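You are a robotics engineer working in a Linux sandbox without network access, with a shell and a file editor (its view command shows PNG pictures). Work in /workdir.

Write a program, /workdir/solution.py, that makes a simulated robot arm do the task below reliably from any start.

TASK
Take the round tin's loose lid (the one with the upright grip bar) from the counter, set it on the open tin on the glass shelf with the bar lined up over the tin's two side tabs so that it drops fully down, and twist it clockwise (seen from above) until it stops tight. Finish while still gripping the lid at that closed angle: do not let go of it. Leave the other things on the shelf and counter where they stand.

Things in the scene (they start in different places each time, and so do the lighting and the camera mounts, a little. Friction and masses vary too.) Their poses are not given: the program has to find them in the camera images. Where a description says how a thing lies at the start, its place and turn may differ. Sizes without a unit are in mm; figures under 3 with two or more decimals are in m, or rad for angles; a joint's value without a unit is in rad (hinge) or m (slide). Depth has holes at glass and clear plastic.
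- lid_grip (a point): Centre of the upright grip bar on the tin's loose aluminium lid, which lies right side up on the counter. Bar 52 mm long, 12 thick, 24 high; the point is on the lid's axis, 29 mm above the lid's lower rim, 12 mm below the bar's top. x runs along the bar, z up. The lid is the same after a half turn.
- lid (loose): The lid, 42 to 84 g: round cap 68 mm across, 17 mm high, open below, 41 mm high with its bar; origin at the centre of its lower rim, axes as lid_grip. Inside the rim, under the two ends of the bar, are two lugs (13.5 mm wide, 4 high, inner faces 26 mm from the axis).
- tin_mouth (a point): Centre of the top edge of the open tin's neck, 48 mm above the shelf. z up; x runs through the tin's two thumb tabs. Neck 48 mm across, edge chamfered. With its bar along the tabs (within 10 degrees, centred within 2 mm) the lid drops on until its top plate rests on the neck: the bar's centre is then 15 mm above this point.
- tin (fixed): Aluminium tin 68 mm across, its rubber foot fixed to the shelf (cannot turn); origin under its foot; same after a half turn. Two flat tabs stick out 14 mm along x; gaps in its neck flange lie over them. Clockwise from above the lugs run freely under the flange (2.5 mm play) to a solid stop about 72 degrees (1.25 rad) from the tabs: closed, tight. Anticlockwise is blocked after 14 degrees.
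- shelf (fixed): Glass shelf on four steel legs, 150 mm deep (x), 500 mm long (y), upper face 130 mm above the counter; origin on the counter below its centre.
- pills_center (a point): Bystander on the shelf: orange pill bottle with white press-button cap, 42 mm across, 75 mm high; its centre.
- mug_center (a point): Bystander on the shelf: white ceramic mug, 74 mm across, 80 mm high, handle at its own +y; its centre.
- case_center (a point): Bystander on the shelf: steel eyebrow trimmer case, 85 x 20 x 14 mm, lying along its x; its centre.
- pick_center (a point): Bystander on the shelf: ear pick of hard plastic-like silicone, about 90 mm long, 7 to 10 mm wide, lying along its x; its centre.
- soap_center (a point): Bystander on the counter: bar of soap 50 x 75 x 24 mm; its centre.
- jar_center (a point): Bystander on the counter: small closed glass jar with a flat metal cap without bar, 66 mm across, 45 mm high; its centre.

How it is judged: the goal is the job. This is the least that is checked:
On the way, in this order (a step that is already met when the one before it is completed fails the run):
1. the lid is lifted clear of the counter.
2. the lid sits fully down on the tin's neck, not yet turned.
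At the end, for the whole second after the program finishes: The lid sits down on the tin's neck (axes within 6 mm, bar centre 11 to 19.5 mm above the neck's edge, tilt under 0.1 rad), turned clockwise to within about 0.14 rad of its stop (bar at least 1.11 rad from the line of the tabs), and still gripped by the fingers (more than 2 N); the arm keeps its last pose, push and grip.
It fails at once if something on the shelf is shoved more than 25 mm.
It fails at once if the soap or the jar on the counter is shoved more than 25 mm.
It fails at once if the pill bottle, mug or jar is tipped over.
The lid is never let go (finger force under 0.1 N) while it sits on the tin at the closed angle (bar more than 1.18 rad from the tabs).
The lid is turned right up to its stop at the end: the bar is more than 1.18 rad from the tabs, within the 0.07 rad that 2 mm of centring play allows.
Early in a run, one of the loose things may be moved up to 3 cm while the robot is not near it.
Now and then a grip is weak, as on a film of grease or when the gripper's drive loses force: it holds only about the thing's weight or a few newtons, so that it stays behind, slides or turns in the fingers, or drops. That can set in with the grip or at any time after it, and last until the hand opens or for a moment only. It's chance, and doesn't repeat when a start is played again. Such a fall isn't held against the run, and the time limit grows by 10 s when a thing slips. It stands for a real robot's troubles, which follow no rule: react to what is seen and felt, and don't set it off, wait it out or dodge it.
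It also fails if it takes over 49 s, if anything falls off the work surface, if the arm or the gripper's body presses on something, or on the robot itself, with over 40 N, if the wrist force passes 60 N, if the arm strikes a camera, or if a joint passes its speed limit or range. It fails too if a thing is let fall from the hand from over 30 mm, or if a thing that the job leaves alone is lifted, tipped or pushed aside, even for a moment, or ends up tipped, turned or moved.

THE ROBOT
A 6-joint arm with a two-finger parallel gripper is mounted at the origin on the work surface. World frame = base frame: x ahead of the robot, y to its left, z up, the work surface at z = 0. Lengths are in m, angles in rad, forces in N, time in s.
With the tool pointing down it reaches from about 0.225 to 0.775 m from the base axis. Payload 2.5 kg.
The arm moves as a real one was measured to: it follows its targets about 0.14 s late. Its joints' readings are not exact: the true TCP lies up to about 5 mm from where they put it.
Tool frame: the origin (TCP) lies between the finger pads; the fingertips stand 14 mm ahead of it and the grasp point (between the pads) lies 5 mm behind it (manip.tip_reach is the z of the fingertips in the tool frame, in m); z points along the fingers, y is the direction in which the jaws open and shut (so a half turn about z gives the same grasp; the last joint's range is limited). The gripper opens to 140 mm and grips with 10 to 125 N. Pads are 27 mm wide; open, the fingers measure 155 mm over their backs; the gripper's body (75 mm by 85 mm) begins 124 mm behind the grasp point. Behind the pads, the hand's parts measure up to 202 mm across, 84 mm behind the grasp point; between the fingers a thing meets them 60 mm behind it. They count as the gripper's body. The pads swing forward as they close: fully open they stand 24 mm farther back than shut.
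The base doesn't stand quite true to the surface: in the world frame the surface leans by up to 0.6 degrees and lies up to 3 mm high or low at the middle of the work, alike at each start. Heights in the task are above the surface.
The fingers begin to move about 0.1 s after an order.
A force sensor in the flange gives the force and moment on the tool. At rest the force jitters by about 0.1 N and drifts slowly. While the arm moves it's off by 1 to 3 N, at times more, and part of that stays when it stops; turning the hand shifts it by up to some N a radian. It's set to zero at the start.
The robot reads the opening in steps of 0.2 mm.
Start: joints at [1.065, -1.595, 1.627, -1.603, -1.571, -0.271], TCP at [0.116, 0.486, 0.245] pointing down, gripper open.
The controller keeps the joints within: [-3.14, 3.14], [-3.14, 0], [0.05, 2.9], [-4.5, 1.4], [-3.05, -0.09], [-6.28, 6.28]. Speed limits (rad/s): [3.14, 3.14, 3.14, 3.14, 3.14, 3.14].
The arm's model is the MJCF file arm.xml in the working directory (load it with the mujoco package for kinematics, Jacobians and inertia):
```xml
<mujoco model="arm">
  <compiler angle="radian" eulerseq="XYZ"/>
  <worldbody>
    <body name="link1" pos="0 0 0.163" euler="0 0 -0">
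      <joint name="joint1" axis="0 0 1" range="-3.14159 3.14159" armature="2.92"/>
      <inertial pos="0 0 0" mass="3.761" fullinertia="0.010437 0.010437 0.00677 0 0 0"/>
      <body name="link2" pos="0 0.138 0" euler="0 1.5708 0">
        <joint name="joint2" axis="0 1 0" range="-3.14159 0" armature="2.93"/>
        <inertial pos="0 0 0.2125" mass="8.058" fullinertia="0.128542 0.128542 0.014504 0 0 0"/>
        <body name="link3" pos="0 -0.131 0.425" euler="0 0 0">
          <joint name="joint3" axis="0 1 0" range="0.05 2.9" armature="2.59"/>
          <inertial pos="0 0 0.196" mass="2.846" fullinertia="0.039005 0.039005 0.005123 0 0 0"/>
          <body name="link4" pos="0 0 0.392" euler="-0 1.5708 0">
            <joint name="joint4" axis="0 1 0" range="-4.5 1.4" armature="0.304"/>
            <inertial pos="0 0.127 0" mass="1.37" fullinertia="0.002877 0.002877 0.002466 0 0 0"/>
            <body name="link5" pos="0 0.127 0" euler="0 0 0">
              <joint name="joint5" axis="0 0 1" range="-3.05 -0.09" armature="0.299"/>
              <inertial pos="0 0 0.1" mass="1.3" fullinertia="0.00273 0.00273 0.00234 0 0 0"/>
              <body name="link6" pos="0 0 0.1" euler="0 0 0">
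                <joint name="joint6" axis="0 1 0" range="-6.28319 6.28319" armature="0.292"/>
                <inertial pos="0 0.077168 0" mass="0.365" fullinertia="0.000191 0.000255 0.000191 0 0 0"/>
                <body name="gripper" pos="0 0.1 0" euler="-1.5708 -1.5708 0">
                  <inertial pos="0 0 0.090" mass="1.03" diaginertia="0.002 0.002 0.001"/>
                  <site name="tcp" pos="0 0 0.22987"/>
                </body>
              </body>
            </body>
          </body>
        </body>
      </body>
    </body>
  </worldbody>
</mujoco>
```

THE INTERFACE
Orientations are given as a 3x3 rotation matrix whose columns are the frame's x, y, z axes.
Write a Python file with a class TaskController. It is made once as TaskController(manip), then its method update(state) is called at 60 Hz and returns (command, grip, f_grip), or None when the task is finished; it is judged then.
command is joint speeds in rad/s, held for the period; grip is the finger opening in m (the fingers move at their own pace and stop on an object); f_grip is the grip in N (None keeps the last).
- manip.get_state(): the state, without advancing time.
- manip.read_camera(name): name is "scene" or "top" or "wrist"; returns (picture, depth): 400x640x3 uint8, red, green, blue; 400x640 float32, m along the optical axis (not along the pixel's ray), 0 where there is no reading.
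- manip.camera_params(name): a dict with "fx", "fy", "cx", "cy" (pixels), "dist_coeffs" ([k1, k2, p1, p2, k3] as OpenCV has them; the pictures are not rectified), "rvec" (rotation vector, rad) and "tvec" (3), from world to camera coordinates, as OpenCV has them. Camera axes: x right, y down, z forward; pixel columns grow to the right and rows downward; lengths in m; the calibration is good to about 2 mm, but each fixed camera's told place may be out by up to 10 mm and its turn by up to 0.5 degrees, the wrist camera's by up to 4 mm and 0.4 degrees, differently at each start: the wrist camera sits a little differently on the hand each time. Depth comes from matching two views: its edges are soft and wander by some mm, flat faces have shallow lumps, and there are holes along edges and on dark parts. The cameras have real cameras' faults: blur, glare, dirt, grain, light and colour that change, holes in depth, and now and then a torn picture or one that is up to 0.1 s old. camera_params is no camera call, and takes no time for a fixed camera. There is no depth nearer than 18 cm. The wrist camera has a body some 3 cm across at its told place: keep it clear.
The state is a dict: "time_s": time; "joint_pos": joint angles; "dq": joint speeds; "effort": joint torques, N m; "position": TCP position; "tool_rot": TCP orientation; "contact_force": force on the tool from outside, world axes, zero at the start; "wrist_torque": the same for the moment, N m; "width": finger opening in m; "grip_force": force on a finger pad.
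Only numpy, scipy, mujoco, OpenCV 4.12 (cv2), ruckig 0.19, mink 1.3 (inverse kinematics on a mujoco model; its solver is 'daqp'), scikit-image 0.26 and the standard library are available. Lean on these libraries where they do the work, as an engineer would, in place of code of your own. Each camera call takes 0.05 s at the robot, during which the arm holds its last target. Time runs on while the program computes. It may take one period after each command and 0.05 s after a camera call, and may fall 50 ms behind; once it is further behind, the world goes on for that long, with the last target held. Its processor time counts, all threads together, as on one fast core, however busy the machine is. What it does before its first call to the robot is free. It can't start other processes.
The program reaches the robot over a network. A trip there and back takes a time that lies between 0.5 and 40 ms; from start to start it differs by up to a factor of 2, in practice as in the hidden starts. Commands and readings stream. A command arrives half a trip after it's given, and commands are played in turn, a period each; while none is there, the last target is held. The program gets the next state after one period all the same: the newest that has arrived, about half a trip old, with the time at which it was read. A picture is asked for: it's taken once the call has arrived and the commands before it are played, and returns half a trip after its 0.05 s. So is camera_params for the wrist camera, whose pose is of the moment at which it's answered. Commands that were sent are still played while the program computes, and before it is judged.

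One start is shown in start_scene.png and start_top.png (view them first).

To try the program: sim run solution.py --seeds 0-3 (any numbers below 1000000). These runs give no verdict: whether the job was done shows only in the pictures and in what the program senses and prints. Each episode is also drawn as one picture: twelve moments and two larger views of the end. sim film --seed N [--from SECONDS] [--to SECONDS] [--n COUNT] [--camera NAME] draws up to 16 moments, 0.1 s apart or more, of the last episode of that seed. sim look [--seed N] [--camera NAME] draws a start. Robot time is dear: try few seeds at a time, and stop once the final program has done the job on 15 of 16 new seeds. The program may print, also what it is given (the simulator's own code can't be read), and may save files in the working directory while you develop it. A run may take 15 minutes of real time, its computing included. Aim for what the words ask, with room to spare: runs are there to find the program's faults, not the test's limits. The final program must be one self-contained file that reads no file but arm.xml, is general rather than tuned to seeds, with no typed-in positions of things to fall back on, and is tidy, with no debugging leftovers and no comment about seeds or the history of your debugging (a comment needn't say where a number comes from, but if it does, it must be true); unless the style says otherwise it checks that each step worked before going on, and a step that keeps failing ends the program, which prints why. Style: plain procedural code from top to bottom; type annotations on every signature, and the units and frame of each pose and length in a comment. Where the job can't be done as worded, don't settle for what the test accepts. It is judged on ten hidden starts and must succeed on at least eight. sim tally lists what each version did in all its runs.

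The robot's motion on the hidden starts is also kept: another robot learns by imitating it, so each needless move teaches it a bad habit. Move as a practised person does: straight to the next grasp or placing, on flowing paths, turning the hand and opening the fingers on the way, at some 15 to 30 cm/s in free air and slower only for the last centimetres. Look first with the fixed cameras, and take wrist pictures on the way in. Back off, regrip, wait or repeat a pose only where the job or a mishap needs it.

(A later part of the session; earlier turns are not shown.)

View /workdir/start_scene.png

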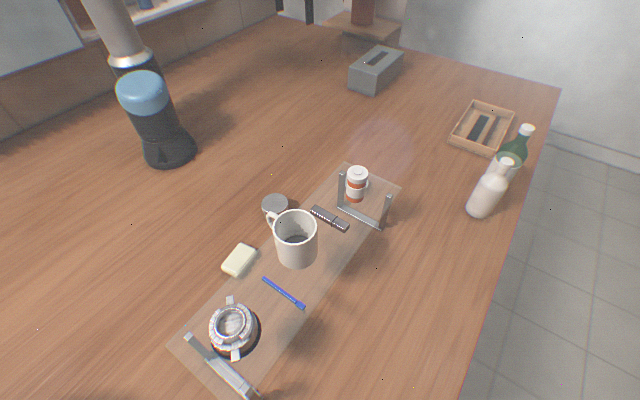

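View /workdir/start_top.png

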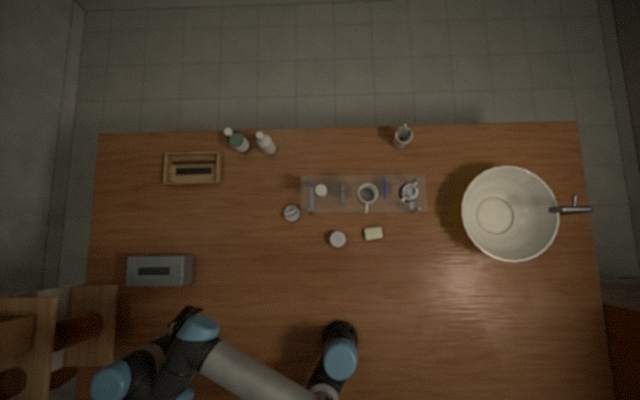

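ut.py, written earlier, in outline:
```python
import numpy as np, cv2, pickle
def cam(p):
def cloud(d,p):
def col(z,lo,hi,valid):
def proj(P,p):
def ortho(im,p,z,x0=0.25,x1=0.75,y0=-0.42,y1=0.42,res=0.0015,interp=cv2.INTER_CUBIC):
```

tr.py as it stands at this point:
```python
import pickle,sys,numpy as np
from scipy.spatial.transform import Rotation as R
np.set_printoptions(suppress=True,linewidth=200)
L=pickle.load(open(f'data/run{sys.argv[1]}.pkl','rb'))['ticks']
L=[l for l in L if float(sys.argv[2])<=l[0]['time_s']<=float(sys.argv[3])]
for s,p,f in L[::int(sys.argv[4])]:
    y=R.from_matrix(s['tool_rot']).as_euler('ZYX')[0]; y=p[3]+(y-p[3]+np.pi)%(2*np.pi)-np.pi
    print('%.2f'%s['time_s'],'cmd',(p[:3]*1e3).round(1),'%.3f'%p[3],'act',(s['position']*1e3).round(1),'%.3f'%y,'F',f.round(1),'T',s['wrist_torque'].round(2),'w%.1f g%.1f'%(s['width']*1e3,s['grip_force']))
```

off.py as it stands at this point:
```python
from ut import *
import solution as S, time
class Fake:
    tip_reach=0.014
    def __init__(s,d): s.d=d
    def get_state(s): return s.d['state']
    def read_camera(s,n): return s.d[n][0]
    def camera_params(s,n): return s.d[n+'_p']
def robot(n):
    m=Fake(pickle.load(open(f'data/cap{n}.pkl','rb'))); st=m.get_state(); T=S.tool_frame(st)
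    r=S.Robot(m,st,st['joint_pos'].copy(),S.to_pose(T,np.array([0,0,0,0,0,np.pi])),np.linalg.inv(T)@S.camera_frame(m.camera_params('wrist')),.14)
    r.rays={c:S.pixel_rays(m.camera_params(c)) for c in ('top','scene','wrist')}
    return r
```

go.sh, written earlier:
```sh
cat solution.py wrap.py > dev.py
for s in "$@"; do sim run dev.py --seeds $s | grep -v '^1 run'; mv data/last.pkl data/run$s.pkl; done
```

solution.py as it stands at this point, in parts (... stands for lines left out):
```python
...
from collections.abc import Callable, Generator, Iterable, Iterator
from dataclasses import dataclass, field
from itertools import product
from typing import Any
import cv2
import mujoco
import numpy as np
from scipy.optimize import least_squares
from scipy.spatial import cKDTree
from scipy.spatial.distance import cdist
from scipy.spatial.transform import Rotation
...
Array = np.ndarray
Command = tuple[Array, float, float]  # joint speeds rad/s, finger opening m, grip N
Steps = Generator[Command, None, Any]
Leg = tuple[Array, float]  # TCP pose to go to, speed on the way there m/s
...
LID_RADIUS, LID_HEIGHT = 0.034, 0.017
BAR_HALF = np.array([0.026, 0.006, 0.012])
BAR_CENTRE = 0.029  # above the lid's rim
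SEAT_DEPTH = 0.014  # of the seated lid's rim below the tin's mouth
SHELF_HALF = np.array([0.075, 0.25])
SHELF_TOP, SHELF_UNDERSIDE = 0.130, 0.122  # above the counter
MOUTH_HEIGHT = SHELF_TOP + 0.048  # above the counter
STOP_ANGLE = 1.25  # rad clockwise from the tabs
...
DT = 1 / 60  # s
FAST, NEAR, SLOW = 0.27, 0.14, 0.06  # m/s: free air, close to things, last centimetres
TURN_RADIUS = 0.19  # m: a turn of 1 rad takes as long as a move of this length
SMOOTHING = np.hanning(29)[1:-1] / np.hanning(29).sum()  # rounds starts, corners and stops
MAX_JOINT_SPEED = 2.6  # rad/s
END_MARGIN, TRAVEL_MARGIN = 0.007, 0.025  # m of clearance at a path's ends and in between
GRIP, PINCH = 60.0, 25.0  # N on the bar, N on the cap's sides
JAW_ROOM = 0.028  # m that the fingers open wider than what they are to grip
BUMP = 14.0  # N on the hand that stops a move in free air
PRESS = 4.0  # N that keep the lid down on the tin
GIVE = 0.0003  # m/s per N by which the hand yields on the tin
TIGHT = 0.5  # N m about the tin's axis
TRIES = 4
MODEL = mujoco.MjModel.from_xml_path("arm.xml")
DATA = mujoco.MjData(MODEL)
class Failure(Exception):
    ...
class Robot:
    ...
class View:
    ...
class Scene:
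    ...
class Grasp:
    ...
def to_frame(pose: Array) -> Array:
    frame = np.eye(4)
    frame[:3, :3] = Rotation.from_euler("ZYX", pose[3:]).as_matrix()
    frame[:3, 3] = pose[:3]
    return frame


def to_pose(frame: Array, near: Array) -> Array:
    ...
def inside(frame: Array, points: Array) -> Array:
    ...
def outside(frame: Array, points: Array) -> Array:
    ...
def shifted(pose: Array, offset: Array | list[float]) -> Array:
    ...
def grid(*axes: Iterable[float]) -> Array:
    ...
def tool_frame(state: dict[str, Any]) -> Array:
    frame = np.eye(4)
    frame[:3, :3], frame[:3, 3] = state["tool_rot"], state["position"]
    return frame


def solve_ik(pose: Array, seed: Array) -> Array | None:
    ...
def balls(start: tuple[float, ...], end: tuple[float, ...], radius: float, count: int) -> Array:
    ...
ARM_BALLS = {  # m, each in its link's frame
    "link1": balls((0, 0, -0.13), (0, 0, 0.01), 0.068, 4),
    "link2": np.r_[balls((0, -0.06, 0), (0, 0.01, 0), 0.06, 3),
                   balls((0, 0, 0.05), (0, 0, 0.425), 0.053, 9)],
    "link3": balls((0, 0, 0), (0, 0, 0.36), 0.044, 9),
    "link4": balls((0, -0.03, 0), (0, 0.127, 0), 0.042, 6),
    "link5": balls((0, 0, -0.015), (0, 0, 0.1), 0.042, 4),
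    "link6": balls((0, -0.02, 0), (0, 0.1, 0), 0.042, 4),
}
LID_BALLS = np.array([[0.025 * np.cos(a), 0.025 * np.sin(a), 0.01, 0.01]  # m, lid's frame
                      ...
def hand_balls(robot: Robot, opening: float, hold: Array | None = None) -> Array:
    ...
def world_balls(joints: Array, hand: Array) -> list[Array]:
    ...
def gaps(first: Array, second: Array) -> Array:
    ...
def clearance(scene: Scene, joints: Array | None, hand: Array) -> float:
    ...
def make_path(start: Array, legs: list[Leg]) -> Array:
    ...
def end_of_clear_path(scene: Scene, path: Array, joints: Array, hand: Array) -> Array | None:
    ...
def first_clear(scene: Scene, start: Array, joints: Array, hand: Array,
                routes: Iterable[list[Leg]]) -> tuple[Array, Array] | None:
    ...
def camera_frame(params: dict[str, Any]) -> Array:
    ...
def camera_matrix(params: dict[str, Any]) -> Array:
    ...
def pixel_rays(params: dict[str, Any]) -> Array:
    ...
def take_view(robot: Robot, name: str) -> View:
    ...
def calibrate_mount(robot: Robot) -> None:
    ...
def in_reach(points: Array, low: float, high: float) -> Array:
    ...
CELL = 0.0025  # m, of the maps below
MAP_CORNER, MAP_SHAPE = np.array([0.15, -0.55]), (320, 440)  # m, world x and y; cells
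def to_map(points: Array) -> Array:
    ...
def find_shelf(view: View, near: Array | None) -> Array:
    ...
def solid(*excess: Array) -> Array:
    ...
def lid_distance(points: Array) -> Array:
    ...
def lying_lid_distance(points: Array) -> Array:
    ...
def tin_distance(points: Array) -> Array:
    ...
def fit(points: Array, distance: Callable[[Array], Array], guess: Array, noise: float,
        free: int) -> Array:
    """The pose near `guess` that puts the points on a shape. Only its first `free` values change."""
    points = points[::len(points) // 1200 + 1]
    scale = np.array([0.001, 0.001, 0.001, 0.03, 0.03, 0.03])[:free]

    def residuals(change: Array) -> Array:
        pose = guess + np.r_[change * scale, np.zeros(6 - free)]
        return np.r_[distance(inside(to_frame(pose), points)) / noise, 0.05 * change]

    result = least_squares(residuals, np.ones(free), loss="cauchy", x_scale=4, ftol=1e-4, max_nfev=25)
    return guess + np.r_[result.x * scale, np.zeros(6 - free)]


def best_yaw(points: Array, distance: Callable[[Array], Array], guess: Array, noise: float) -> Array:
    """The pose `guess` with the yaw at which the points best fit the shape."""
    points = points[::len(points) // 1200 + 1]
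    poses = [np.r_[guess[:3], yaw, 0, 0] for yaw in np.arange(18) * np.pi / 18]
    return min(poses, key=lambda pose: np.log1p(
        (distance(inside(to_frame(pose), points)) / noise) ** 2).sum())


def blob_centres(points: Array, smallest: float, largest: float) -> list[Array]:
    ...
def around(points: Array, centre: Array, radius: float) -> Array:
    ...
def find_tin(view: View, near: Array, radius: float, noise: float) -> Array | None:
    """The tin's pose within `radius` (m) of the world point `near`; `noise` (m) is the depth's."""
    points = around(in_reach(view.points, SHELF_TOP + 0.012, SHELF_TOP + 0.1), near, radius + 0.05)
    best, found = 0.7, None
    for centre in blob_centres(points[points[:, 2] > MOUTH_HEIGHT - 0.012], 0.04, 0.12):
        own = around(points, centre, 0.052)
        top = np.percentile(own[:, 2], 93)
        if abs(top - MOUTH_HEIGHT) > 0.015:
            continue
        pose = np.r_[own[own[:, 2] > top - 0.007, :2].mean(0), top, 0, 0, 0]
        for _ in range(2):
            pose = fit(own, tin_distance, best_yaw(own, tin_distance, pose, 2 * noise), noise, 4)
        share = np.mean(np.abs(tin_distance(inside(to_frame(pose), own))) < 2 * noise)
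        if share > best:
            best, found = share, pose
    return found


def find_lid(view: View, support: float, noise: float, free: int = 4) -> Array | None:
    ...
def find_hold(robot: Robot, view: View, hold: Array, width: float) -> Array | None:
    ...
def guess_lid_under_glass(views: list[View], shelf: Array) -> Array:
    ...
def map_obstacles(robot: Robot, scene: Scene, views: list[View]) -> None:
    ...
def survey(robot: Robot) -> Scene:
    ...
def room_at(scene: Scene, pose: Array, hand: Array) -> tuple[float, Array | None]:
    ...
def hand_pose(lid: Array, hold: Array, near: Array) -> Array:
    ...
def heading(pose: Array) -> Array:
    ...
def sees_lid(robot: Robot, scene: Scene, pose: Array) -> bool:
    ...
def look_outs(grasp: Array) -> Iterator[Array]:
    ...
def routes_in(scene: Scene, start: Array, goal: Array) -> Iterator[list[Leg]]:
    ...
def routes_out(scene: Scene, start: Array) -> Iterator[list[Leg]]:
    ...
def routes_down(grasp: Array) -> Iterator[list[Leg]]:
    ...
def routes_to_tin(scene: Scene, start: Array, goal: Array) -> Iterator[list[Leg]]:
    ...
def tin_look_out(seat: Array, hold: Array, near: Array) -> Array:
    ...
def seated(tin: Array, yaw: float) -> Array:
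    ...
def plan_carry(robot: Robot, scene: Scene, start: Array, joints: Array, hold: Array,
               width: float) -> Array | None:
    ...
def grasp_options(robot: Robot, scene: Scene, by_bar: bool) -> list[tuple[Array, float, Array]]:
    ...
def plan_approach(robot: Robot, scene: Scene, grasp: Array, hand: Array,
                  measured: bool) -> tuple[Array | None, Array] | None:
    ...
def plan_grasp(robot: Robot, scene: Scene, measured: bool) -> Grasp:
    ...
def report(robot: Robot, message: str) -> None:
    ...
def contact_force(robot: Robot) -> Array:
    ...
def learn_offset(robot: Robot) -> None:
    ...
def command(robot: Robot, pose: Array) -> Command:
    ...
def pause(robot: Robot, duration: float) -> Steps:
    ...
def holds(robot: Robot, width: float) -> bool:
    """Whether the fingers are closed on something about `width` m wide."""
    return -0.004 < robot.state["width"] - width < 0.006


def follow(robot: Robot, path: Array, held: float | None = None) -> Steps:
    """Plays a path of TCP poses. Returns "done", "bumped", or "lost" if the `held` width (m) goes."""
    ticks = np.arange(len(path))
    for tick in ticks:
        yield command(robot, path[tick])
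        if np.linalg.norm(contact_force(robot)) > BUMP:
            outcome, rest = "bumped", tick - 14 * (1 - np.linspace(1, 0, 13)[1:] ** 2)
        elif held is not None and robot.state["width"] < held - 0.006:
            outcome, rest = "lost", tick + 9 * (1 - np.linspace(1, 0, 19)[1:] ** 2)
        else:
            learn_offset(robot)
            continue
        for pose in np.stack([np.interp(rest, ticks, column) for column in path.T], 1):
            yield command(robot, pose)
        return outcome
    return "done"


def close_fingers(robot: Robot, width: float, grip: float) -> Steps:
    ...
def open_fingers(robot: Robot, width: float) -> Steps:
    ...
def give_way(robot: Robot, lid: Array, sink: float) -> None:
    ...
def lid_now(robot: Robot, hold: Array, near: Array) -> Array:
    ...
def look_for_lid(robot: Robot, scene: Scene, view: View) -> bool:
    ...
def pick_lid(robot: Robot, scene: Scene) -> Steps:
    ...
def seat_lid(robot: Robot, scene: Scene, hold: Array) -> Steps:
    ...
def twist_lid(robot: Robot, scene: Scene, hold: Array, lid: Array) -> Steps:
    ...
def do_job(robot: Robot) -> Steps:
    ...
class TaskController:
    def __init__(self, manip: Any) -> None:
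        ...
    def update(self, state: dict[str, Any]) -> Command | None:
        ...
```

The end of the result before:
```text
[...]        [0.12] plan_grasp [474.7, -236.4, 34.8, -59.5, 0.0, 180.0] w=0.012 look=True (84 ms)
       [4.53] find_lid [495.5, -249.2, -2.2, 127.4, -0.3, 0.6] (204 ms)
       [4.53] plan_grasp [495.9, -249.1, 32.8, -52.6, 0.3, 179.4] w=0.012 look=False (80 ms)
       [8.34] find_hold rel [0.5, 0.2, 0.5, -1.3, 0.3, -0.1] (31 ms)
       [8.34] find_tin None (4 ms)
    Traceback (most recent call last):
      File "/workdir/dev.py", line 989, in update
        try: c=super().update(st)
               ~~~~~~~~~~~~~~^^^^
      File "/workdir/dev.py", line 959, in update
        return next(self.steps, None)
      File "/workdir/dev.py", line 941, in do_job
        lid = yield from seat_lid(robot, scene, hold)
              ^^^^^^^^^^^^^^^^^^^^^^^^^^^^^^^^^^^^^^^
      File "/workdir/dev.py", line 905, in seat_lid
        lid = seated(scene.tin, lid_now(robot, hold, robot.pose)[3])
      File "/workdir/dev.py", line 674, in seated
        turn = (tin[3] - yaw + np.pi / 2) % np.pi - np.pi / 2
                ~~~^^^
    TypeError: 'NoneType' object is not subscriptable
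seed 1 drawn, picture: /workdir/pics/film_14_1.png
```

```bash
cd /workdir; wc -l solution.py; cat > vw.py <<'E'
from ut import *
import sys
r=[]
for s in sys.argv[1:]:
  for n,st,im,P,c,m in pickle.load(open(f'data/run{s}.pkl','rb'))['views'][3:]:
    hi=st['position'][2]>.17; lo,h=(.13,.26) if hi else (-.01,.06)
    r.append(np.hstack([im[...,::-1],col(np.nan_to_num(P[...,2]),lo,h,~np.isnan(P[...,2]))]))
cv2.imwrite('a.png',np.vstack(r))
E
python vw.py 1; python tr.py 1 4 9 8
```

View /workdir/a.png

```text
962 solution.py
4.01 cmd [ 467.4 -223.7  139.1] -1.031 act [ 457.  -201.9  151.6] -0.958 F [ 0.2 -0.2  0.1] T [-0.08 -0.02 -0.08] w40.0 g0.0
4.14 cmd [ 468.6 -226.1  122.5] -1.039 act [ 465.6 -219.8  140.7] -1.017 F [0.7 0.  1.1] T [-0.12 -0.02 -0.1 ] w40.0 g0.0
4.28 cmd [ 468.6 -226.1  111.9] -1.039 act [ 468.1 -225.1  125.4] -1.035 F [ 0.6  0.2 -0.1] T [-0.02  0.02 -0.09] w40.0 g0.0
4.41 cmd [ 468.6 -226.1  109.9] -1.039 act [ 468.4 -225.9  114.3] -1.038 F [-0.2  0.3  0.2] T [ 0.04  0.04 -0.09] w40.0 g0.0
4.76 cmd [ 468.7 -226.2  109.7] -1.039 act [ 468.6 -226.1  109.9] -1.039 F [0.  0.2 0.3] T [ 0.04  0.04 -0.1 ] w40.0 g0.0
4.89 cmd [ 470.8 -227.9  105.9] -1.029 act [ 468.8 -226.2  109.6] -1.038 F [-0.2  0.4  0.6] T [ 0.05  0.06 -0.09] w40.0 g0.0
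5.03 cmd [ 477.2 -233.2   94.6] -1.001 act [ 470.9 -227.9  106.1] -1.029 F [-0.3  0.4  0.6] T [ 0.08  0.1  -0.09] w40.0 g0.0
5.16 cmd [ 485.6 -240.2   79.8] -0.965 act [ 476.5 -232.6   96.3] -1.005 F [-0.4 -0.3  0.4] T [ 0.03  0.08 -0.1 ] w40.0 g0.0
5.29 cmd [ 492.8 -246.2   65.8] -0.933 act [ 484.3 -239.1   82.4] -0.971 F [-0.4 -0.5 -0.1] T [ 0.03  0.01 -0.1 ] w40.0 g0.0
5.42 cmd [ 495.9 -248.8   55.1] -0.919 act [ 491.3 -245.    68.4] -0.940 F [ 0.2 -0.3 -0.9] T [-0.   -0.02 -0.08] w40.0 g0.0
5.56 cmd [ 496.1 -249.1   46.9] -0.918 act [ 495.  -248.1   57.2] -0.924 F [ 0.8 -0.2  0.1] T [ 0.   -0.02 -0.1 ] w40.0 g0.0
5.69 cmd [ 496.  -249.1   39.2] -0.918 act [ 495.9 -248.9   48.4] -0.919 F [-0.1 -0.2 -0. ] T [ 0.04  0.02 -0.08] w40.0 g0.0
5.83 cmd [ 495.9 -249.1   34.1] -0.918 act [ 496.  -249.1   40.6] -0.918 F [-0.  -0.1 -0.1] T [ 0.03  0.02 -0.07] w40.0 g0.0
5.96 cmd [ 495.9 -249.1   32.9] -0.918 act [ 495.9 -249.1   35.2] -0.918 F [-0.3  0.  -0.3] T [ 0.02  0.   -0.09] w40.0 g0.0
6.09 cmd [ 495.9 -249.1   32.8] -0.918 act [ 495.9 -249.1   33.2] -0.918 F [0.3 0.1 0.1] T [ 0.02  0.04 -0.09] w40.0 g0.0
6.22 cmd [ 495.9 -249.1   32.8] -0.918 act [ 495.9 -249.1   32.9] -0.918 F [0.1 0.2 0.1] T [ 0.05  0.02 -0.09] w23.8 g0.0
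6.36 cmd [ 495.9 -249.1   32.8] -0.918 act [ 496.1 -249.3   33.1] -0.918 F [-0.   0.4  3.1] T [ 0.1   0.03 -0.08] w9.0 g61.4
6.49 cmd [ 495.9 -249.1   35. ] -0.918 act [ 496.1 -249.3   33.1] -0.918 F [ 0.1 -0.2  0.4] T [ 0.   -0.05 -0.09] w9.0 g61.3
6.62 cmd [ 496.  -249.    48.6] -0.917 act [ 495.8 -249.    35.1] -0.918 F [ 0.4  0.1 -1.6] T [ 0.04  0.02 -0.08] w9.0 g61.1
6.76 cmd [ 497.1 -244.4   76.4] -0.894 act [ 495.8 -248.6   47.1] -0.916 F [ 0.1 -0.5 -1.5] T [-0.01  0.01 -0.08] w9.0 g61.1
6.89 cmd [ 500.5 -230.5  107.8] -0.825 act [ 497.1 -244.6   72. ] -0.895 F [-0.1 -1.3 -1.1] T [-0.08  0.06 -0.1 ] w9.0 g61.1
7.03 cmd [ 505.  -212.   138.3] -0.732 act [ 500.3 -232.5  102.4] -0.833 F [-0.2 -0.4 -0. ] T [-0.02  0.03 -0.07] w9.0 g61.2
7.16 cmd [ 509.5 -193.3  168.8] -0.639 act [ 504.6 -215.2  132.9] -0.747 F [-0.5  1.1 -0.5] T [ 0.03  0.02 -0.08] w9.0 g61.1
7.29 cmd [ 514.1 -174.6  199.2] -0.545 act [ 509.2 -196.8  163.4] -0.655 F [ 0.3 -1.2 -0.3] T [ 0.02  0.02 -0.08] w9.0 g61.1
7.42 cmd [ 519.9 -155.7  228. ] -0.451 act [ 513.7 -178.1  193.8] -0.561 F [ 0.  -0.1 -0. ] T [ 0.02  0.04 -0.08] w9.0 g61.1
7.56 cmd [ 534.5 -135.2  245.1] -0.351 act [ 519.9 -159.2  222.4] -0.467 F [-0.6 -0.5  0.4] T [ 0.03  0.14 -0.05] w9.0 g61.1
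7.69 cmd [ 558.3 -116.3  248.5] -0.261 act [ 533.4 -139.1  241.3] -0.369 F [-0.7 -0.4  0.7] T [ 0.04  0.16 -0.06] w9.0 g61.1
7.83 cmd [ 579.6 -107.5  248.5] -0.223 act [ 554.6 -120.5  247.5] -0.280 F [-0.3  1.8  0.9] T [ 0.11  0.02 -0.04] w9.0 g61.1
7.96 cmd [ 592.4 -106.2  248.5] -0.219 act [ 575.5 -110.   248.4] -0.234 F [ 1.3  0.8 -0.2] T [ 0.12 -0.05 -0.02] w9.0 g61.1
8.09 cmd [ 595.8 -106.   248.5] -0.219 act [ 589.4 -106.8  248.3] -0.222 F [ 0.7 -0.1 -0.2] T [ 0.05 -0.1  -0.03] w9.0 g61.1
8.22 cmd [ 595.9 -106.   248.5] -0.219 act [ 594.6 -106.1  248.3] -0.220 F [ 0.  -0.1 -0.5] T [ 0.01 -0.01 -0.02] w9.0 g61.1
```

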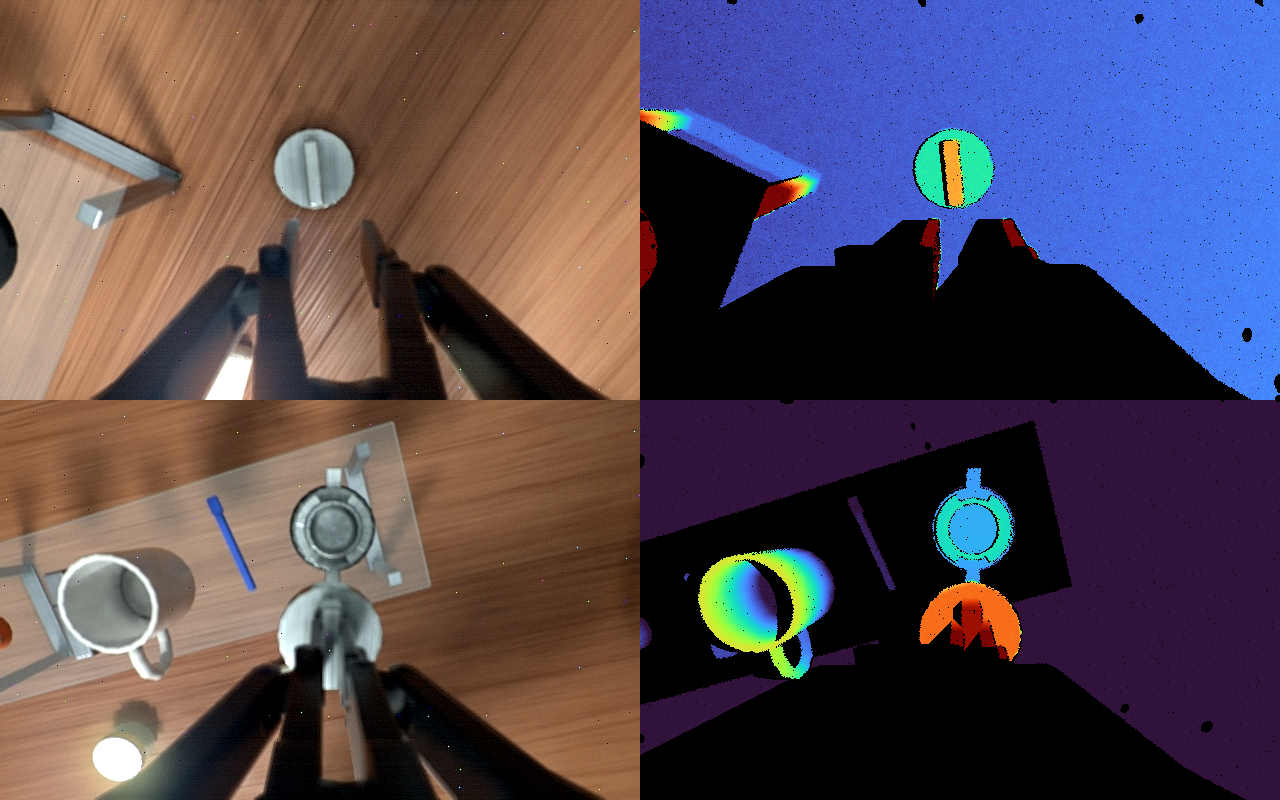

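```bash
cd /workdir; python - <<'E'
s=open('solution.py').read()
s=s.replace("SHELF_TOP + 0.012, SHELF_TOP + 0.1)","SHELF_TOP + 0.012, MOUTH_HEIGHT + 0.022)")
s=s.replace('''    frame = np.eye(4)
    frame[:3, :3] = Rotation.from_euler("ZYX", pose[3:]).as_matrix()
    frame[:3, 3] = pose[:3]
''','''    frame, quat, matrix = np.eye(4), np.zeros(4), np.zeros(9)
    mujoco.mju_euler2Quat(quat, np.array(pose[3:], float), "zyx")
    mujoco.mju_quat2Mat(matrix, quat)
    frame[:3, :3], frame[:3, 3] = matrix.reshape(3, 3), pose[:3]
''')
s=s.replace('return -0.004 < robot.state["width"] - width < 0.006','return -0.006 < robot.state["width"] - width < 0.005').replace('< held - 0.006','< held - 0.008')
s=s.replace("// 1200 + 1","// 800 + 1")
open('solution.py','w').write(s)
E
cat > t3.py <<'E'
from off import *
import cProfile,pstats
from scipy.spatial.transform import Rotation as R
p=np.array([0,0,0,.3,.5,2.9]); print(abs(S.to_frame(p)[:3,:3]-R.from_euler('ZYX',p[3:]).as_matrix()).max())
V=pickle.load(open('data/run1.pkl','rb'))['views']
v=S.View(V[3][2],V[3][3],V[3][4],None); v2=S.View(V[4][2],V[4][3],V[4][4],None)
r=robot(1)
def f():
    sc=S.survey(r);print(S.find_lid(v,0,.001,6),S.find_tin(v2,sc.tin,.02,.0008)); S.plan_grasp(r,sc,False)
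cProfile.run('f()','/tmp/p'); pstats.Stats('/tmp/p').sort_stats('cumtime').print_stats('solution',22)
E
OPENBLAS_NUM_THREADS=1 python t3.py; bash go.sh 1; python tr.py 1 8.5 20 5
```

```text
0.0
[ 4.94939943e-01 -2.48607970e-01 -2.14803215e-03  2.18727983e+00
 -5.53901090e-03  8.60218792e-03] [ 0.6603692  -0.12446415  0.17376303  2.94209417  0.          0.        ]
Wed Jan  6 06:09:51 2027    /tmp/p

         277560 function calls (277267 primitive calls) in 1.070 seconds

   Ordered by: cumulative time
   List reduced from 391 to 42 due to restriction <'solution'>
   List reduced from 42 to 22 due to restriction <22>

   ncalls  tottime  percall  cumtime  percall filename:lineno(function)
        2    0.053    0.027    0.503    0.251 /workdir/solution.py:350(find_shelf)
       22    0.000    0.000    0.350    0.016 /workdir/solution.py:401(fit)
        2    0.002    0.001    0.332    0.166 /workdir/solution.py:457(find_lid)
     1176    0.011    0.000    0.187    0.000 /workdir/solution.py:407(residuals)
        2    0.001    0.000    0.109    0.054 /workdir/solution.py:439(find_tin)
     1162    0.003    0.000    0.075    0.000 /workdir/solution.py:386(lying_lid_distance)
     1162    0.029    0.000    0.072    0.000 /workdir/solution.py:378(lid_distance)
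     3619    0.037    0.000    0.069    0.000 /workdir/solution.py:372(solid)
      259    0.014    0.000    0.045    0.000 /workdir/solution.py:391(tin_distance)
      134    0.009    0.000    0.037    0.000 /workdir/solution.py:148(solve_ik)
       13    0.001    0.000    0.036    0.003 /workdir/solution.py:415(best_yaw)
        9    0.022    0.002    0.033    0.004 /workdir/solution.py:342(to_map)
     1749    0.011    0.000    0.033    0.000 /workdir/solution.py:108(to_frame)
      234    0.002    0.000    0.031    0.000 /workdir/solution.py:419(<lambda>)
     1428    0.022    0.000    0.022    0.000 /workdir/solution.py:122(inside)
       29    0.022    0.001    0.022    0.001 /workdir/solution.py:434(around)
        6    0.020    0.003    0.020    0.003 /workdir/solution.py:331(in_reach)
        2    0.011    0.005    0.017    0.008 /workdir/solution.py:292(take_view)
       52    0.004    0.000    0.012    0.000 /workdir/solution.py:116(to_pose)
      274    0.002    0.000    0.007    0.000 /workdir/solution.py:210(gaps)
        8    0.000    0.000    0.006    0.001 /workdir/solution.py:187(hand_balls)
       15    0.000    0.000    0.004    0.000 /workdir/solution.py:573(hand_pose)


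seed 1: ran (18.0 s, 0.56 s of it while the program computed)
  peaks (forces smoothed over 0.04 s; joint_speed as a share of its limit): {'wrist_N': 8.13, 'joint_speed': 0.28}
  printed:
       [0.11] survey lid [474.0, -236.8, -0.8, 122.3, 0.0, 0.0] tin [661.4, -120.8, 177.3, 164.9, 0.0, 0.0] d=-117 (725 ms)
       [0.11] plan_grasp [474.0, -236.8, 34.2, -57.7, 0.0, 180.0] w=0.012 look=True (88 ms)
       [4.38] find_lid [495.3, -248.9, -1.8, 123.3, -0.2, 0.6] (176 ms)
       [4.38] plan_grasp [495.7, -248.8, 33.2, -56.7, 0.2, 179.4] w=0.012 look=False (52 ms)
       [8.12] find_hold rel [0.2, -0.2, 0.6, -2.6, 0.2, 0.1] (24 ms)
       [8.12] find_tin [660.1, -124.8, 174.2, 168.8, 0.0, 0.0] (44 ms)
     11.5 s: touch 0.0005585957314568901
     16.1 s: stop 1.3340183534286245
seed 1 drawn, picture: /workdir/pics/film_15_1.png
8.51 cmd [ 619.6 -111.2  240.8] -0.223 act [ 604.  -105.8  246. ] -0.250 F [-0.4  0.1 -0.1] T [ 0.05  0.15 -0.04] w9.0 g61.0
8.59 cmd [ 630.1 -114.8  237.4] -0.204 act [ 611.8 -108.5  243.5] -0.236 F [-0.3  0.6 -0.1] T [ 0.03  0.09 -0.04] w9.0 g61.0
8.68 cmd [ 640.6 -118.3  233.9] -0.185 act [ 621.3 -111.7  240.4] -0.219 F [-0.2 -0.3 -0.6] T [ 0.02  0.06 -0.02] w9.0 g61.0
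8.76 cmd [ 650.  -121.6  230.3] -0.168 act [ 631.5 -115.2  237. ] -0.201 F [ 0.6 -0.1 -0.2] T [ 0.03  0.04 -0.04] w9.0 g61.0
8.84 cmd [ 656.6 -123.8  226.3] -0.157 act [ 641.5 -118.7  233.5] -0.183 F [ 0.8 -0.7  0.4] T [ 0.01 -0.01 -0.05] w9.0 g61.0
8.93 cmd [ 659.7 -124.8  221.8] -0.151 act [ 650.1 -121.6  229.7] -0.168 F [ 0.3 -0.  -0.4] T [-0.02 -0.05 -0.03] w9.0 g61.0
9.01 cmd [ 660.3 -125.1  217.3] -0.150 act [ 655.8 -123.6  225.4] -0.158 F [ 0.7 -0.4 -0.4] T [-0.02 -0.06 -0.02] w9.0 g61.0
9.09 cmd [ 660.4 -125.1  213.8] -0.150 act [ 658.7 -124.6  221. ] -0.153 F [ 0.3 -0.3 -0.2] T [-0.01 -0.02 -0.03] w9.0 g61.0
9.18 cmd [ 660.4 -125.1  212. ] -0.150 act [ 659.8 -124.9  216.8] -0.151 F [ 0.5  0.  -0.1] T [-0.    0.03 -0.02] w9.0 g61.0
9.26 cmd [ 660.4 -125.1  211.6] -0.150 act [ 660.2 -125.   213.9] -0.150 F [0.  0.4 0. ] T [ 0.01  0.03 -0.03] w9.0 g61.0
9.34 cmd [ 660.4 -125.1  211.4] -0.150 act [ 660.2 -125.   212.3] -0.150 F [-0.2  0.   0.1] T [ 0.01  0.02 -0.05] w9.0 g61.0
9.43 cmd [ 660.4 -125.1  210.7] -0.150 act [ 660.3 -125.1  211.7] -0.150 F [-0.2  0.1  0. ] T [ 0.03  0.03 -0.03] w9.0 g61.0
9.51 cmd [ 660.4 -125.1  210.1] -0.150 act [ 660.3 -125.1  211.2] -0.150 F [ 0.1 -0.1  0.3] T [ 0.03  0.01 -0.02] w9.0 g61.0
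9.59 cmd [ 660.4 -125.1  209.4] -0.150 act [ 660.3 -125.1  210.6] -0.150 F [0.1 0.2 0.4] T [ 0.03  0.02 -0.04] w9.0 g61.0
9.68 cmd [ 660.4 -125.1  208.7] -0.150 act [ 660.3 -125.1  209.9] -0.150 F [0.4 0.2 0.3] T [ 0.    0.01 -0.02] w9.0 g61.0
9.76 cmd [ 660.4 -125.1  208.1] -0.150 act [ 660.3 -125.1  209.3] -0.150 F [-0.   0.   0.6] T [ 0.03  0.03 -0.02] w9.0 g61.0
9.84 cmd [ 660.4 -125.1  207.4] -0.150 act [ 660.3 -125.1  208.6] -0.150 F [-0.1 -0.1  0.5] T [ 0.02  0.03 -0.04] w9.0 g61.0
9.93 cmd [ 660.4 -125.1  206.7] -0.150 act [ 660.3 -125.1  207.9] -0.150 F [-0.3 -0.   0.2] T [ 0.01  0.04 -0.02] w9.0 g61.0
10.01 cmd [ 660.4 -125.1  206.1] -0.150 act [ 660.3 -125.1  207.3] -0.150 F [-0.  -0.2 -0. ] T [ 0.    0.04 -0.04] w9.0 g61.0
10.09 cmd [ 660.4 -125.1  205.4] -0.150 act [ 660.3 -125.1  206.6] -0.150 F [ 0.3 -0.1  0.2] T [ 0.02  0.03 -0.02] w9.0 g61.0
10.18 cmd [ 660.4 -125.1  204.7] -0.150 act [ 660.3 -125.1  205.9] -0.150 F [ 0.4 -0.1  0.5] T [ 0.03  0.02 -0.04] w9.0 g61.0
10.26 cmd [ 660.4 -125.1  204.1] -0.150 act [ 660.3 -125.1  205.3] -0.150 F [ 0.4 -0.1  0.2] T [-0.    0.02 -0.04] w9.0 g61.0
10.34 cmd [ 660.4 -125.1  203.4] -0.150 act [ 660.3 -125.1  204.6] -0.150 F [ 0.5 -0.2  0.2] T [ 0.01  0.02 -0.04] w9.0 g61.0
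10.43 cmd [ 660.4 -125.1  202.7] -0.150 act [ 660.3 -125.1  203.9] -0.150 F [0.2 0.  0.5] T [ 0.01  0.02 -0.03] w9.0 g61.0
10.51 cmd [ 660.4 -125.1  202.1] -0.150 act [ 660.3 -125.1  203.3] -0.150 F [0.6 0.1 0.4] T [ 0.01  0.01 -0.03] w9.0 g61.0
10.59 cmd [ 660.4 -125.1  201.4] -0.150 act [ 660.3 -125.1  202.6] -0.150 F [0.3 0.1 0.1] T [ 0.01  0.03 -0.03] w9.0 g61.0
10.68 cmd [ 660.4 -125.1  200.7] -0.150 act [ 660.3 -125.1  201.9] -0.150 F [ 0.1 -0.1  0.1] T [-0.    0.03 -0.03] w9.0 g61.0
10.76 cmd [ 660.4 -125.1  200.1] -0.150 act [ 660.3 -125.1  201.3] -0.150 F [ 0.1 -0.2 -0.1] T [ 0.    0.02 -0.04] w9.0 g61.0
10.84 cmd [ 660.4 -125.1  199.4] -0.150 act [ 660.3 -125.1  200.6] -0.150 F [0.3 0.  0.3] T [ 0.01  0.01 -0.02] w9.0 g61.0
10.93 cmd [ 660.4 -125.1  198.7] -0.150 act [ 660.3 -125.1  199.9] -0.150 F [ 0.4 -0.1  0.1] T [ 0.02  0.03 -0.02] w9.0 g61.0
11.01 cmd [ 660.4 -125.1  198.1] -0.150 act [ 660.3 -125.1  199.3] -0.150 F [ 0.2 -0.1  0. ] T [ 0.02  0.03 -0.03] w9.0 g61.0
11.09 cmd [ 660.4 -125.1  197.4] -0.150 act [ 660.3 -125.1  198.6] -0.150 F [ 0.2 -0.1  0.1] T [ 0.02  0.03 -0.02] w9.0 g61.0
11.18 cmd [ 660.4 -125.1  196.7] -0.150 act [ 660.3 -125.1  197.9] -0.150 F [ 0.3 -0.1  0.2] T [ 0.01  0.02 -0.04] w9.0 g61.0
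11.26 cmd [ 660.4 -125.1  196.1] -0.150 act [ 660.3 -125.1  197.3] -0.150 F [ 0.3 -0.2  0.2] T [ 0.01  0.03 -0.05] w9.0 g61.0
11.34 cmd [ 660.4 -125.1  195.4] -0.150 act [ 660.3 -125.1  196.6] -0.150 F [ 0.1 -0.   0.1] T [-0.01  0.03 -0.03] w9.0 g61.0
11.43 cmd [ 660.4 -125.1  194.7] -0.150 act [ 660.3 -125.1  195.9] -0.150 F [ 0.5 -0.1  0.1] T [ 0.    0.03 -0.04] w9.0 g61.0
11.51 cmd [ 660.4 -125.1  194.1] -0.150 act [ 660.3 -125.1  195.3] -0.150 F [ 0.5 -0.3  1.1] T [ 0.02  0.04 -0.04] w9.0 g61.1
11.59 cmd [ 660.4 -125.1  194. ] -0.150 act [ 660.5 -125.1  195. ] -0.150 F [-0.7  0.2  7. ] T [ 0.14  0.45 -0.03] w9.0 g61.7
11.68 cmd [ 660.4 -125.1  194.1] -0.150 act [ 660.6 -125.2  194.9] -0.150 F [-0.9  0.2  8.8] T [ 0.16  0.61 -0.04] w9.0 g61.9
11.76 cmd [ 660.4 -125.1  194.2] -0.150 act [ 660.6 -125.2  194.9] -0.150 F [-1.   0.4  8.6] T [ 0.14  0.59 -0.05] w9.0 g61.9
11.84 cmd [ 660.4 -125.1  194.3] -0.150 act [ 660.6 -125.2  195. ] -0.150 F [-0.9 -0.   8. ] T [ 0.12  0.51 -0.05] w9.0 g61.9
11.93 cmd [ 660.4 -125.1  194.4] -0.150 act [ 660.6 -125.2  195. ] -0.150 F [-0.6  0.1  7.2] T [ 0.09  0.43 -0.07] w9.0 g61.8
12.01 cmd [ 660.4 -125.1  194.5] -0.150 act [ 660.5 -125.2  195. ] -0.150 F [-0.4 -0.2  6.5] T [ 0.07  0.36 -0.06] w9.0 g61.8
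12.09 cmd [ 660.4 -125.1  194.5] -0.150 act [ 660.5 -125.2  195. ] -0.150 F [-0.1 -0.2  5.9] T [ 0.04  0.28 -0.03] w9.0 g61.7
12.18 cmd [ 660.4 -125.1  194.6] -0.150 act [ 660.5 -125.2  195. ] -0.150 F [-0.3 -0.2  5.4] T [ 0.05  0.22 -0.05] w9.0 g61.7
12.26 cmd [ 660.4 -125.1  194.6] -0.150 act [ 660.5 -125.2  195.1] -0.150 F [-0.  -0.   5.3] T [ 0.03  0.19 -0.06] w9.0 g61.6
12.34 cmd [ 660.4 -125.1  194.6] -0.150 act [ 660.5 -125.2  195.1] -0.150 F [ 0.1 -0.3  4.8] T [ 0.01  0.15 -0.03] w9.0 g61.6
12.43 cmd [ 660.4 -125.1  194.6] -0.150 act [ 660.5 -125.2  195.1] -0.150 F [ 0.1 -0.3  4.7] T [-0.    0.12 -0.03] w9.0 g61.5
12.51 cmd [ 660.4 -125.1  194.7] -0.150 act [ 660.5 -125.2  195.1] -0.150 F [ 0.2 -0.3  4.6] T [-0.01  0.12 -0.04] w9.0 g61.5
12.59 cmd [ 660.3 -125.1  194.7] -0.203 act [ 660.5 -125.2  195.1] -0.150 F [0.3 0.1 4.5] T [-0.03  0.09 -0.02] w9.0 g61.5
12.68 cmd [ 660.3 -125.1  194.7] -0.270 act [ 660.5 -125.2  195.1] -0.171 F [ 0.5 -0.2  4.9] T [-0.18  0.01 -0.01] w9.0 g61.5
12.76 cmd [ 660.3 -125.1  194.7] -0.337 act [ 660.5 -125.3  195.1] -0.220 F [-0.3 -0.5  4.8] T [-0.18  0.01 -0.02] w9.0 g61.5
12.84 cmd [ 660.3 -125.1  194.7] -0.403 act [ 660.5 -125.3  195.1] -0.281 F [ 0.7 -0.2  4.2] T [-0.18  0.   -0.01] w9.0 g61.5
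12.93 cmd [ 660.3 -125.1  194.7] -0.470 act [ 660.5 -125.3  195.1] -0.346 F [ 0.7 -0.4  4.5] T [-0.16  0.01 -0.03] w9.0 g61.5
13.01 cmd [ 660.2 -125.2  194.7] -0.537 act [ 660.4 -125.3  195.1] -0.412 F [ 0.2 -1.2  4.6] T [-0.17 -0.   -0.05] w9.0 g61.5
13.09 cmd [ 660.2 -125.2  194.7] -0.603 act [ 660.4 -125.3  195.1] -0.478 F [0.5 0.5 3.7] T [-0.16 -0.01 -0.04] w9.0 g61.5
13.18 cmd [ 660.2 -125.2  194.7] -0.670 act [ 660.4 -125.3  195.1] -0.545 F [0.2 0.2 4.2] T [-0.15 -0.   -0.03] w9.0 g61.4
13.26 cmd [ 660.2 -125.2  194.7] -0.737 act [ 660.4 -125.3  195.1] -0.611 F [0.7 0.2 3.7] T [-0.17 -0.   -0.05] w9.0 g61.4
13.34 cmd [ 660.1 -125.2  194.7] -0.803 act [ 660.3 -125.3  195.1] -0.678 F [ 0.8 -0.4  3.9] T [-0.17 -0.01 -0.06] w9.0 g61.4
13.43 cmd [ 660.1 -125.2  194.7] -0.870 act [ 660.3 -125.3  195.1] -0.745 F [ 0.7 -0.3  3.5] T [-0.16 -0.   -0.05] w9.0 g61.4
13.51 cmd [ 660.1 -125.2  194.7] -0.937 act [ 660.3 -125.3  195.1] -0.811 F [ 0.3 -0.1  4.4] T [-0.15  0.02 -0.05] w9.0 g61.4
13.59 cmd [ 660.  -125.2  194.7] -1.003 act [ 660.3 -125.3  195.1] -0.878 F [ 0.4 -0.8  3.7] T [-0.15 -0.01 -0.06] w9.0 g61.4
13.68 cmd [ 660.  -125.2  194.7] -1.070 act [ 660.2 -125.3  195.1] -0.945 F [ 0.5 -0.3  4. ] T [-0.16  0.01 -0.08] w9.0 g61.4
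13.76 cmd [ 660.  -125.2  194.7] -1.137 act [ 660.2 -125.3  195.1] -1.011 F [ 0.8 -0.1  4. ] T [-0.14 -0.01 -0.08] w9.0 g61.5
13.84 cmd [ 660.  -125.2  194.7] -1.171 act [ 660.2 -125.3  195.1] -1.078 F [ 0.4 -0.1  3.4] T [-0.16  0.   -0.1 ] w9.0 g61.5
13.93 cmd [ 660.  -125.2  194.7] -1.183 act [ 660.2 -125.3  195.1] -1.133 F [0.7 0.4 3.7] T [-0.05 -0.1  -0.09] w9.0 g61.5
14.01 cmd [ 660.  -125.2  194.7] -1.196 act [ 660.2 -125.3  195.1] -1.163 F [1.1 0.  4.1] T [-0.05 -0.12 -0.09] w9.0 g61.5
14.09 cmd [ 660.  -125.1  194.7] -1.208 act [ 660.2 -125.2  195.1] -1.182 F [0.8 0.4 4.3] T [-0.04 -0.12 -0.1 ] w9.0 g61.5
14.18 cmd [ 660.  -125.1  194.7] -1.221 act [ 660.2 -125.2  195.1] -1.196 F [1.1 0.4 4.4] T [-0.02 -0.12 -0.09] w9.0 g61.5
14.26 cmd [ 660.  -125.1  194.7] -1.233 act [ 660.2 -125.2  195.1] -1.209 F [0.8 0.  4.3] T [-0.05 -0.11 -0.09] w9.0 g61.5
14.34 cmd [ 660.  -125.1  194.7] -1.246 act [ 660.2 -125.2  195.1] -1.222 F [0.5 0.2 4.2] T [-0.04 -0.12 -0.08] w9.0 g61.5
14.43 cmd [ 660.  -125.1  194.7] -1.258 act [ 660.2 -125.2  195.1] -1.235 F [0.9 0.2 3.6] T [-0.05 -0.12 -0.09] w9.0 g61.5
14.51 cmd [ 659.9 -125.1  194.7] -1.271 act [ 660.2 -125.2  195.1] -1.247 F [0.8 0.5 3.6] T [-0.05 -0.1  -0.09] w9.0 g61.5
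14.59 cmd [ 659.9 -125.1  194.7] -1.283 act [ 660.2 -125.2  195.1] -1.260 F [1.  0.5 3.9] T [-0.07 -0.1  -0.1 ] w9.0 g61.5
14.68 cmd [ 659.9 -125.1  194.7] -1.296 act [ 660.2 -125.3  195.1] -1.272 F [1.1 0.3 3.8] T [-0.07 -0.09 -0.1 ] w9.0 g61.5
14.76 cmd [ 659.9 -125.1  194.7] -1.308 act [ 660.2 -125.2  195.1] -1.285 F [1.1 0.6 3.9] T [-0.01 -0.13 -0.08] w9.0 g61.5
14.84 cmd [ 659.9 -125.1  194.7] -1.321 act [ 660.2 -125.2  195.1] -1.297 F [1.2 0.7 4.2] T [-0.01 -0.19 -0.1 ] w9.0 g61.4
14.93 cmd [ 659.9 -125.1  194.7] -1.333 act [ 660.2 -125.2  195.1] -1.310 F [0.9 0.5 4.1] T [ 0.05 -0.22 -0.1 ] w9.0 g61.4
15.01 cmd [ 659.9 -125.1  194.7] -1.346 act [ 660.2 -125.2  195.1] -1.322 F [ 1.3 -0.   4. ] T [ 0.06 -0.26 -0.1 ] w9.0 g61.4
15.09 cmd [ 659.9 -125.1  194.7] -1.358 act [ 660.2 -125.2  195.1] -1.335 F [1.4 0.1 4.2] T [ 0.11 -0.3  -0.1 ] w9.0 g61.4
15.18 cmd [ 659.9 -125.1  194.7] -1.371 act [ 660.2 -125.1  195.1] -1.347 F [1.6 0.5 3.9] T [ 0.11 -0.34 -0.1 ] w9.0 g61.4
15.26 cmd [ 659.9 -125.1  194.7] -1.383 act [ 660.2 -125.1  195.1] -1.360 F [1.8 0.9 3.3] T [ 0.12 -0.37 -0.1 ] w9.0 g61.4
15.34 cmd [ 659.9 -125.1  194.7] -1.396 act [ 660.2 -125.1  195.1] -1.372 F [1.9 0.6 3.5] T [ 0.14 -0.4  -0.09] w9.0 g61.4
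15.43 cmd [ 659.9 -125.1  194.7] -1.408 act [ 660.2 -125.1  195.1] -1.385 F [2.  0.5 4.2] T [ 0.15 -0.41 -0.09] w9.0 g61.4
15.51 cmd [ 659.9 -125.1  194.7] -1.421 act [ 660.2 -125.1  195.1] -1.397 F [2.  0.8 3.9] T [ 0.17 -0.44 -0.11] w9.0 g61.4
15.59 cmd [ 659.9 -125.1  194.7] -1.433 act [ 660.2 -125.1  195.1] -1.410 F [1.8 0.5 3.5] T [ 0.09 -0.48 -0.09] w9.0 g61.4
15.68 cmd [ 659.9 -125.1  194.7] -1.446 act [ 660.3 -125.2  195.2] -1.422 F [2.6 0.  3.6] T [-0.12 -0.79 -0.05] w9.0 g61.4
15.76 cmd [ 659.9 -125.1  194.6] -1.458 act [ 660.4 -125.2  195.2] -1.435 F [3.8 0.1 2.9] T [-0.26 -1.25 -0.01] w9.0 g61.3
15.84 cmd [ 660.  -125.1  194.6] -1.471 act [ 660.6 -125.3  195.2] -1.447 F [ 5.  -0.8  2.6] T [-0.31 -1.66  0.06] w9.0 g61.3
15.93 cmd [ 660.1 -125.1  194.6] -1.483 act [ 660.6 -125.3  195.2] -1.459 F [ 4.9 -0.3  2.9] T [-0.35 -1.68  0.27] w9.0 g61.4
16.01 cmd [ 660.1 -125.1  194.6] -1.496 act [ 660.7 -125.3  195.2] -1.472 F [ 4.6 -1.1  3.7] T [-0.38 -1.55  0.55] w9.0 g61.6
16.09 cmd [ 660.2 -125.1  194.6] -1.506 act [ 660.7 -125.2  195.2] -1.484 F [ 4.  -1.2  3.8] T [-0.39 -1.36  0.82] w9.0 g62.1
16.18 cmd [ 660.2 -125.1  194.6] -1.506 act [ 660.7 -125.2  195.2] -1.495 F [ 3.6 -0.7  4.3] T [-0.37 -1.17  1.01] w9.0 g63.2
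16.26 cmd [ 660.2 -125.1  194.6] -1.506 act [ 660.7 -125.2  195.2] -1.501 F [ 3.4 -0.7  4.5] T [-0.36 -1.06  1.09] w9.0 g63.8
16.34 cmd [ 660.2 -125.1  194.6] -1.506 act [ 660.7 -125.2  195.2] -1.503 F [ 3.4 -0.7  4.4] T [-0.37 -1.04  1.13] w9.0 g64.0
16.43 cmd [ 660.2 -125.1  194.6] -1.506 act [ 660.7 -125.2  195.2] -1.504 F [ 3.4 -0.9  4.3] T [-0.36 -1.01  1.14] w9.0 g64.1
16.51 cmd [ 660.2 -125.1  194.6] -1.506 act [ 660.7 -125.2  195.2] -1.504 F [ 3.2 -0.8  4.5] T [-0.37 -1.02  1.11] w9.0 g64.1
16.59 cmd [ 660.2 -125.1  194.6] -1.506 act [ 660.7 -125.2  195.2] -1.504 F [ 3.2 -0.7  4.4] T [-0.36 -1.    1.1 ] w9.0 g64.1
16.68 cmd [ 660.2 -125.1  194.6] -1.506 act [ 660.7 -125.2  195.2] -1.505 F [ 3.1 -0.7  4.3] T [-0.36 -0.98  1.13] w9.0 g64.1
```

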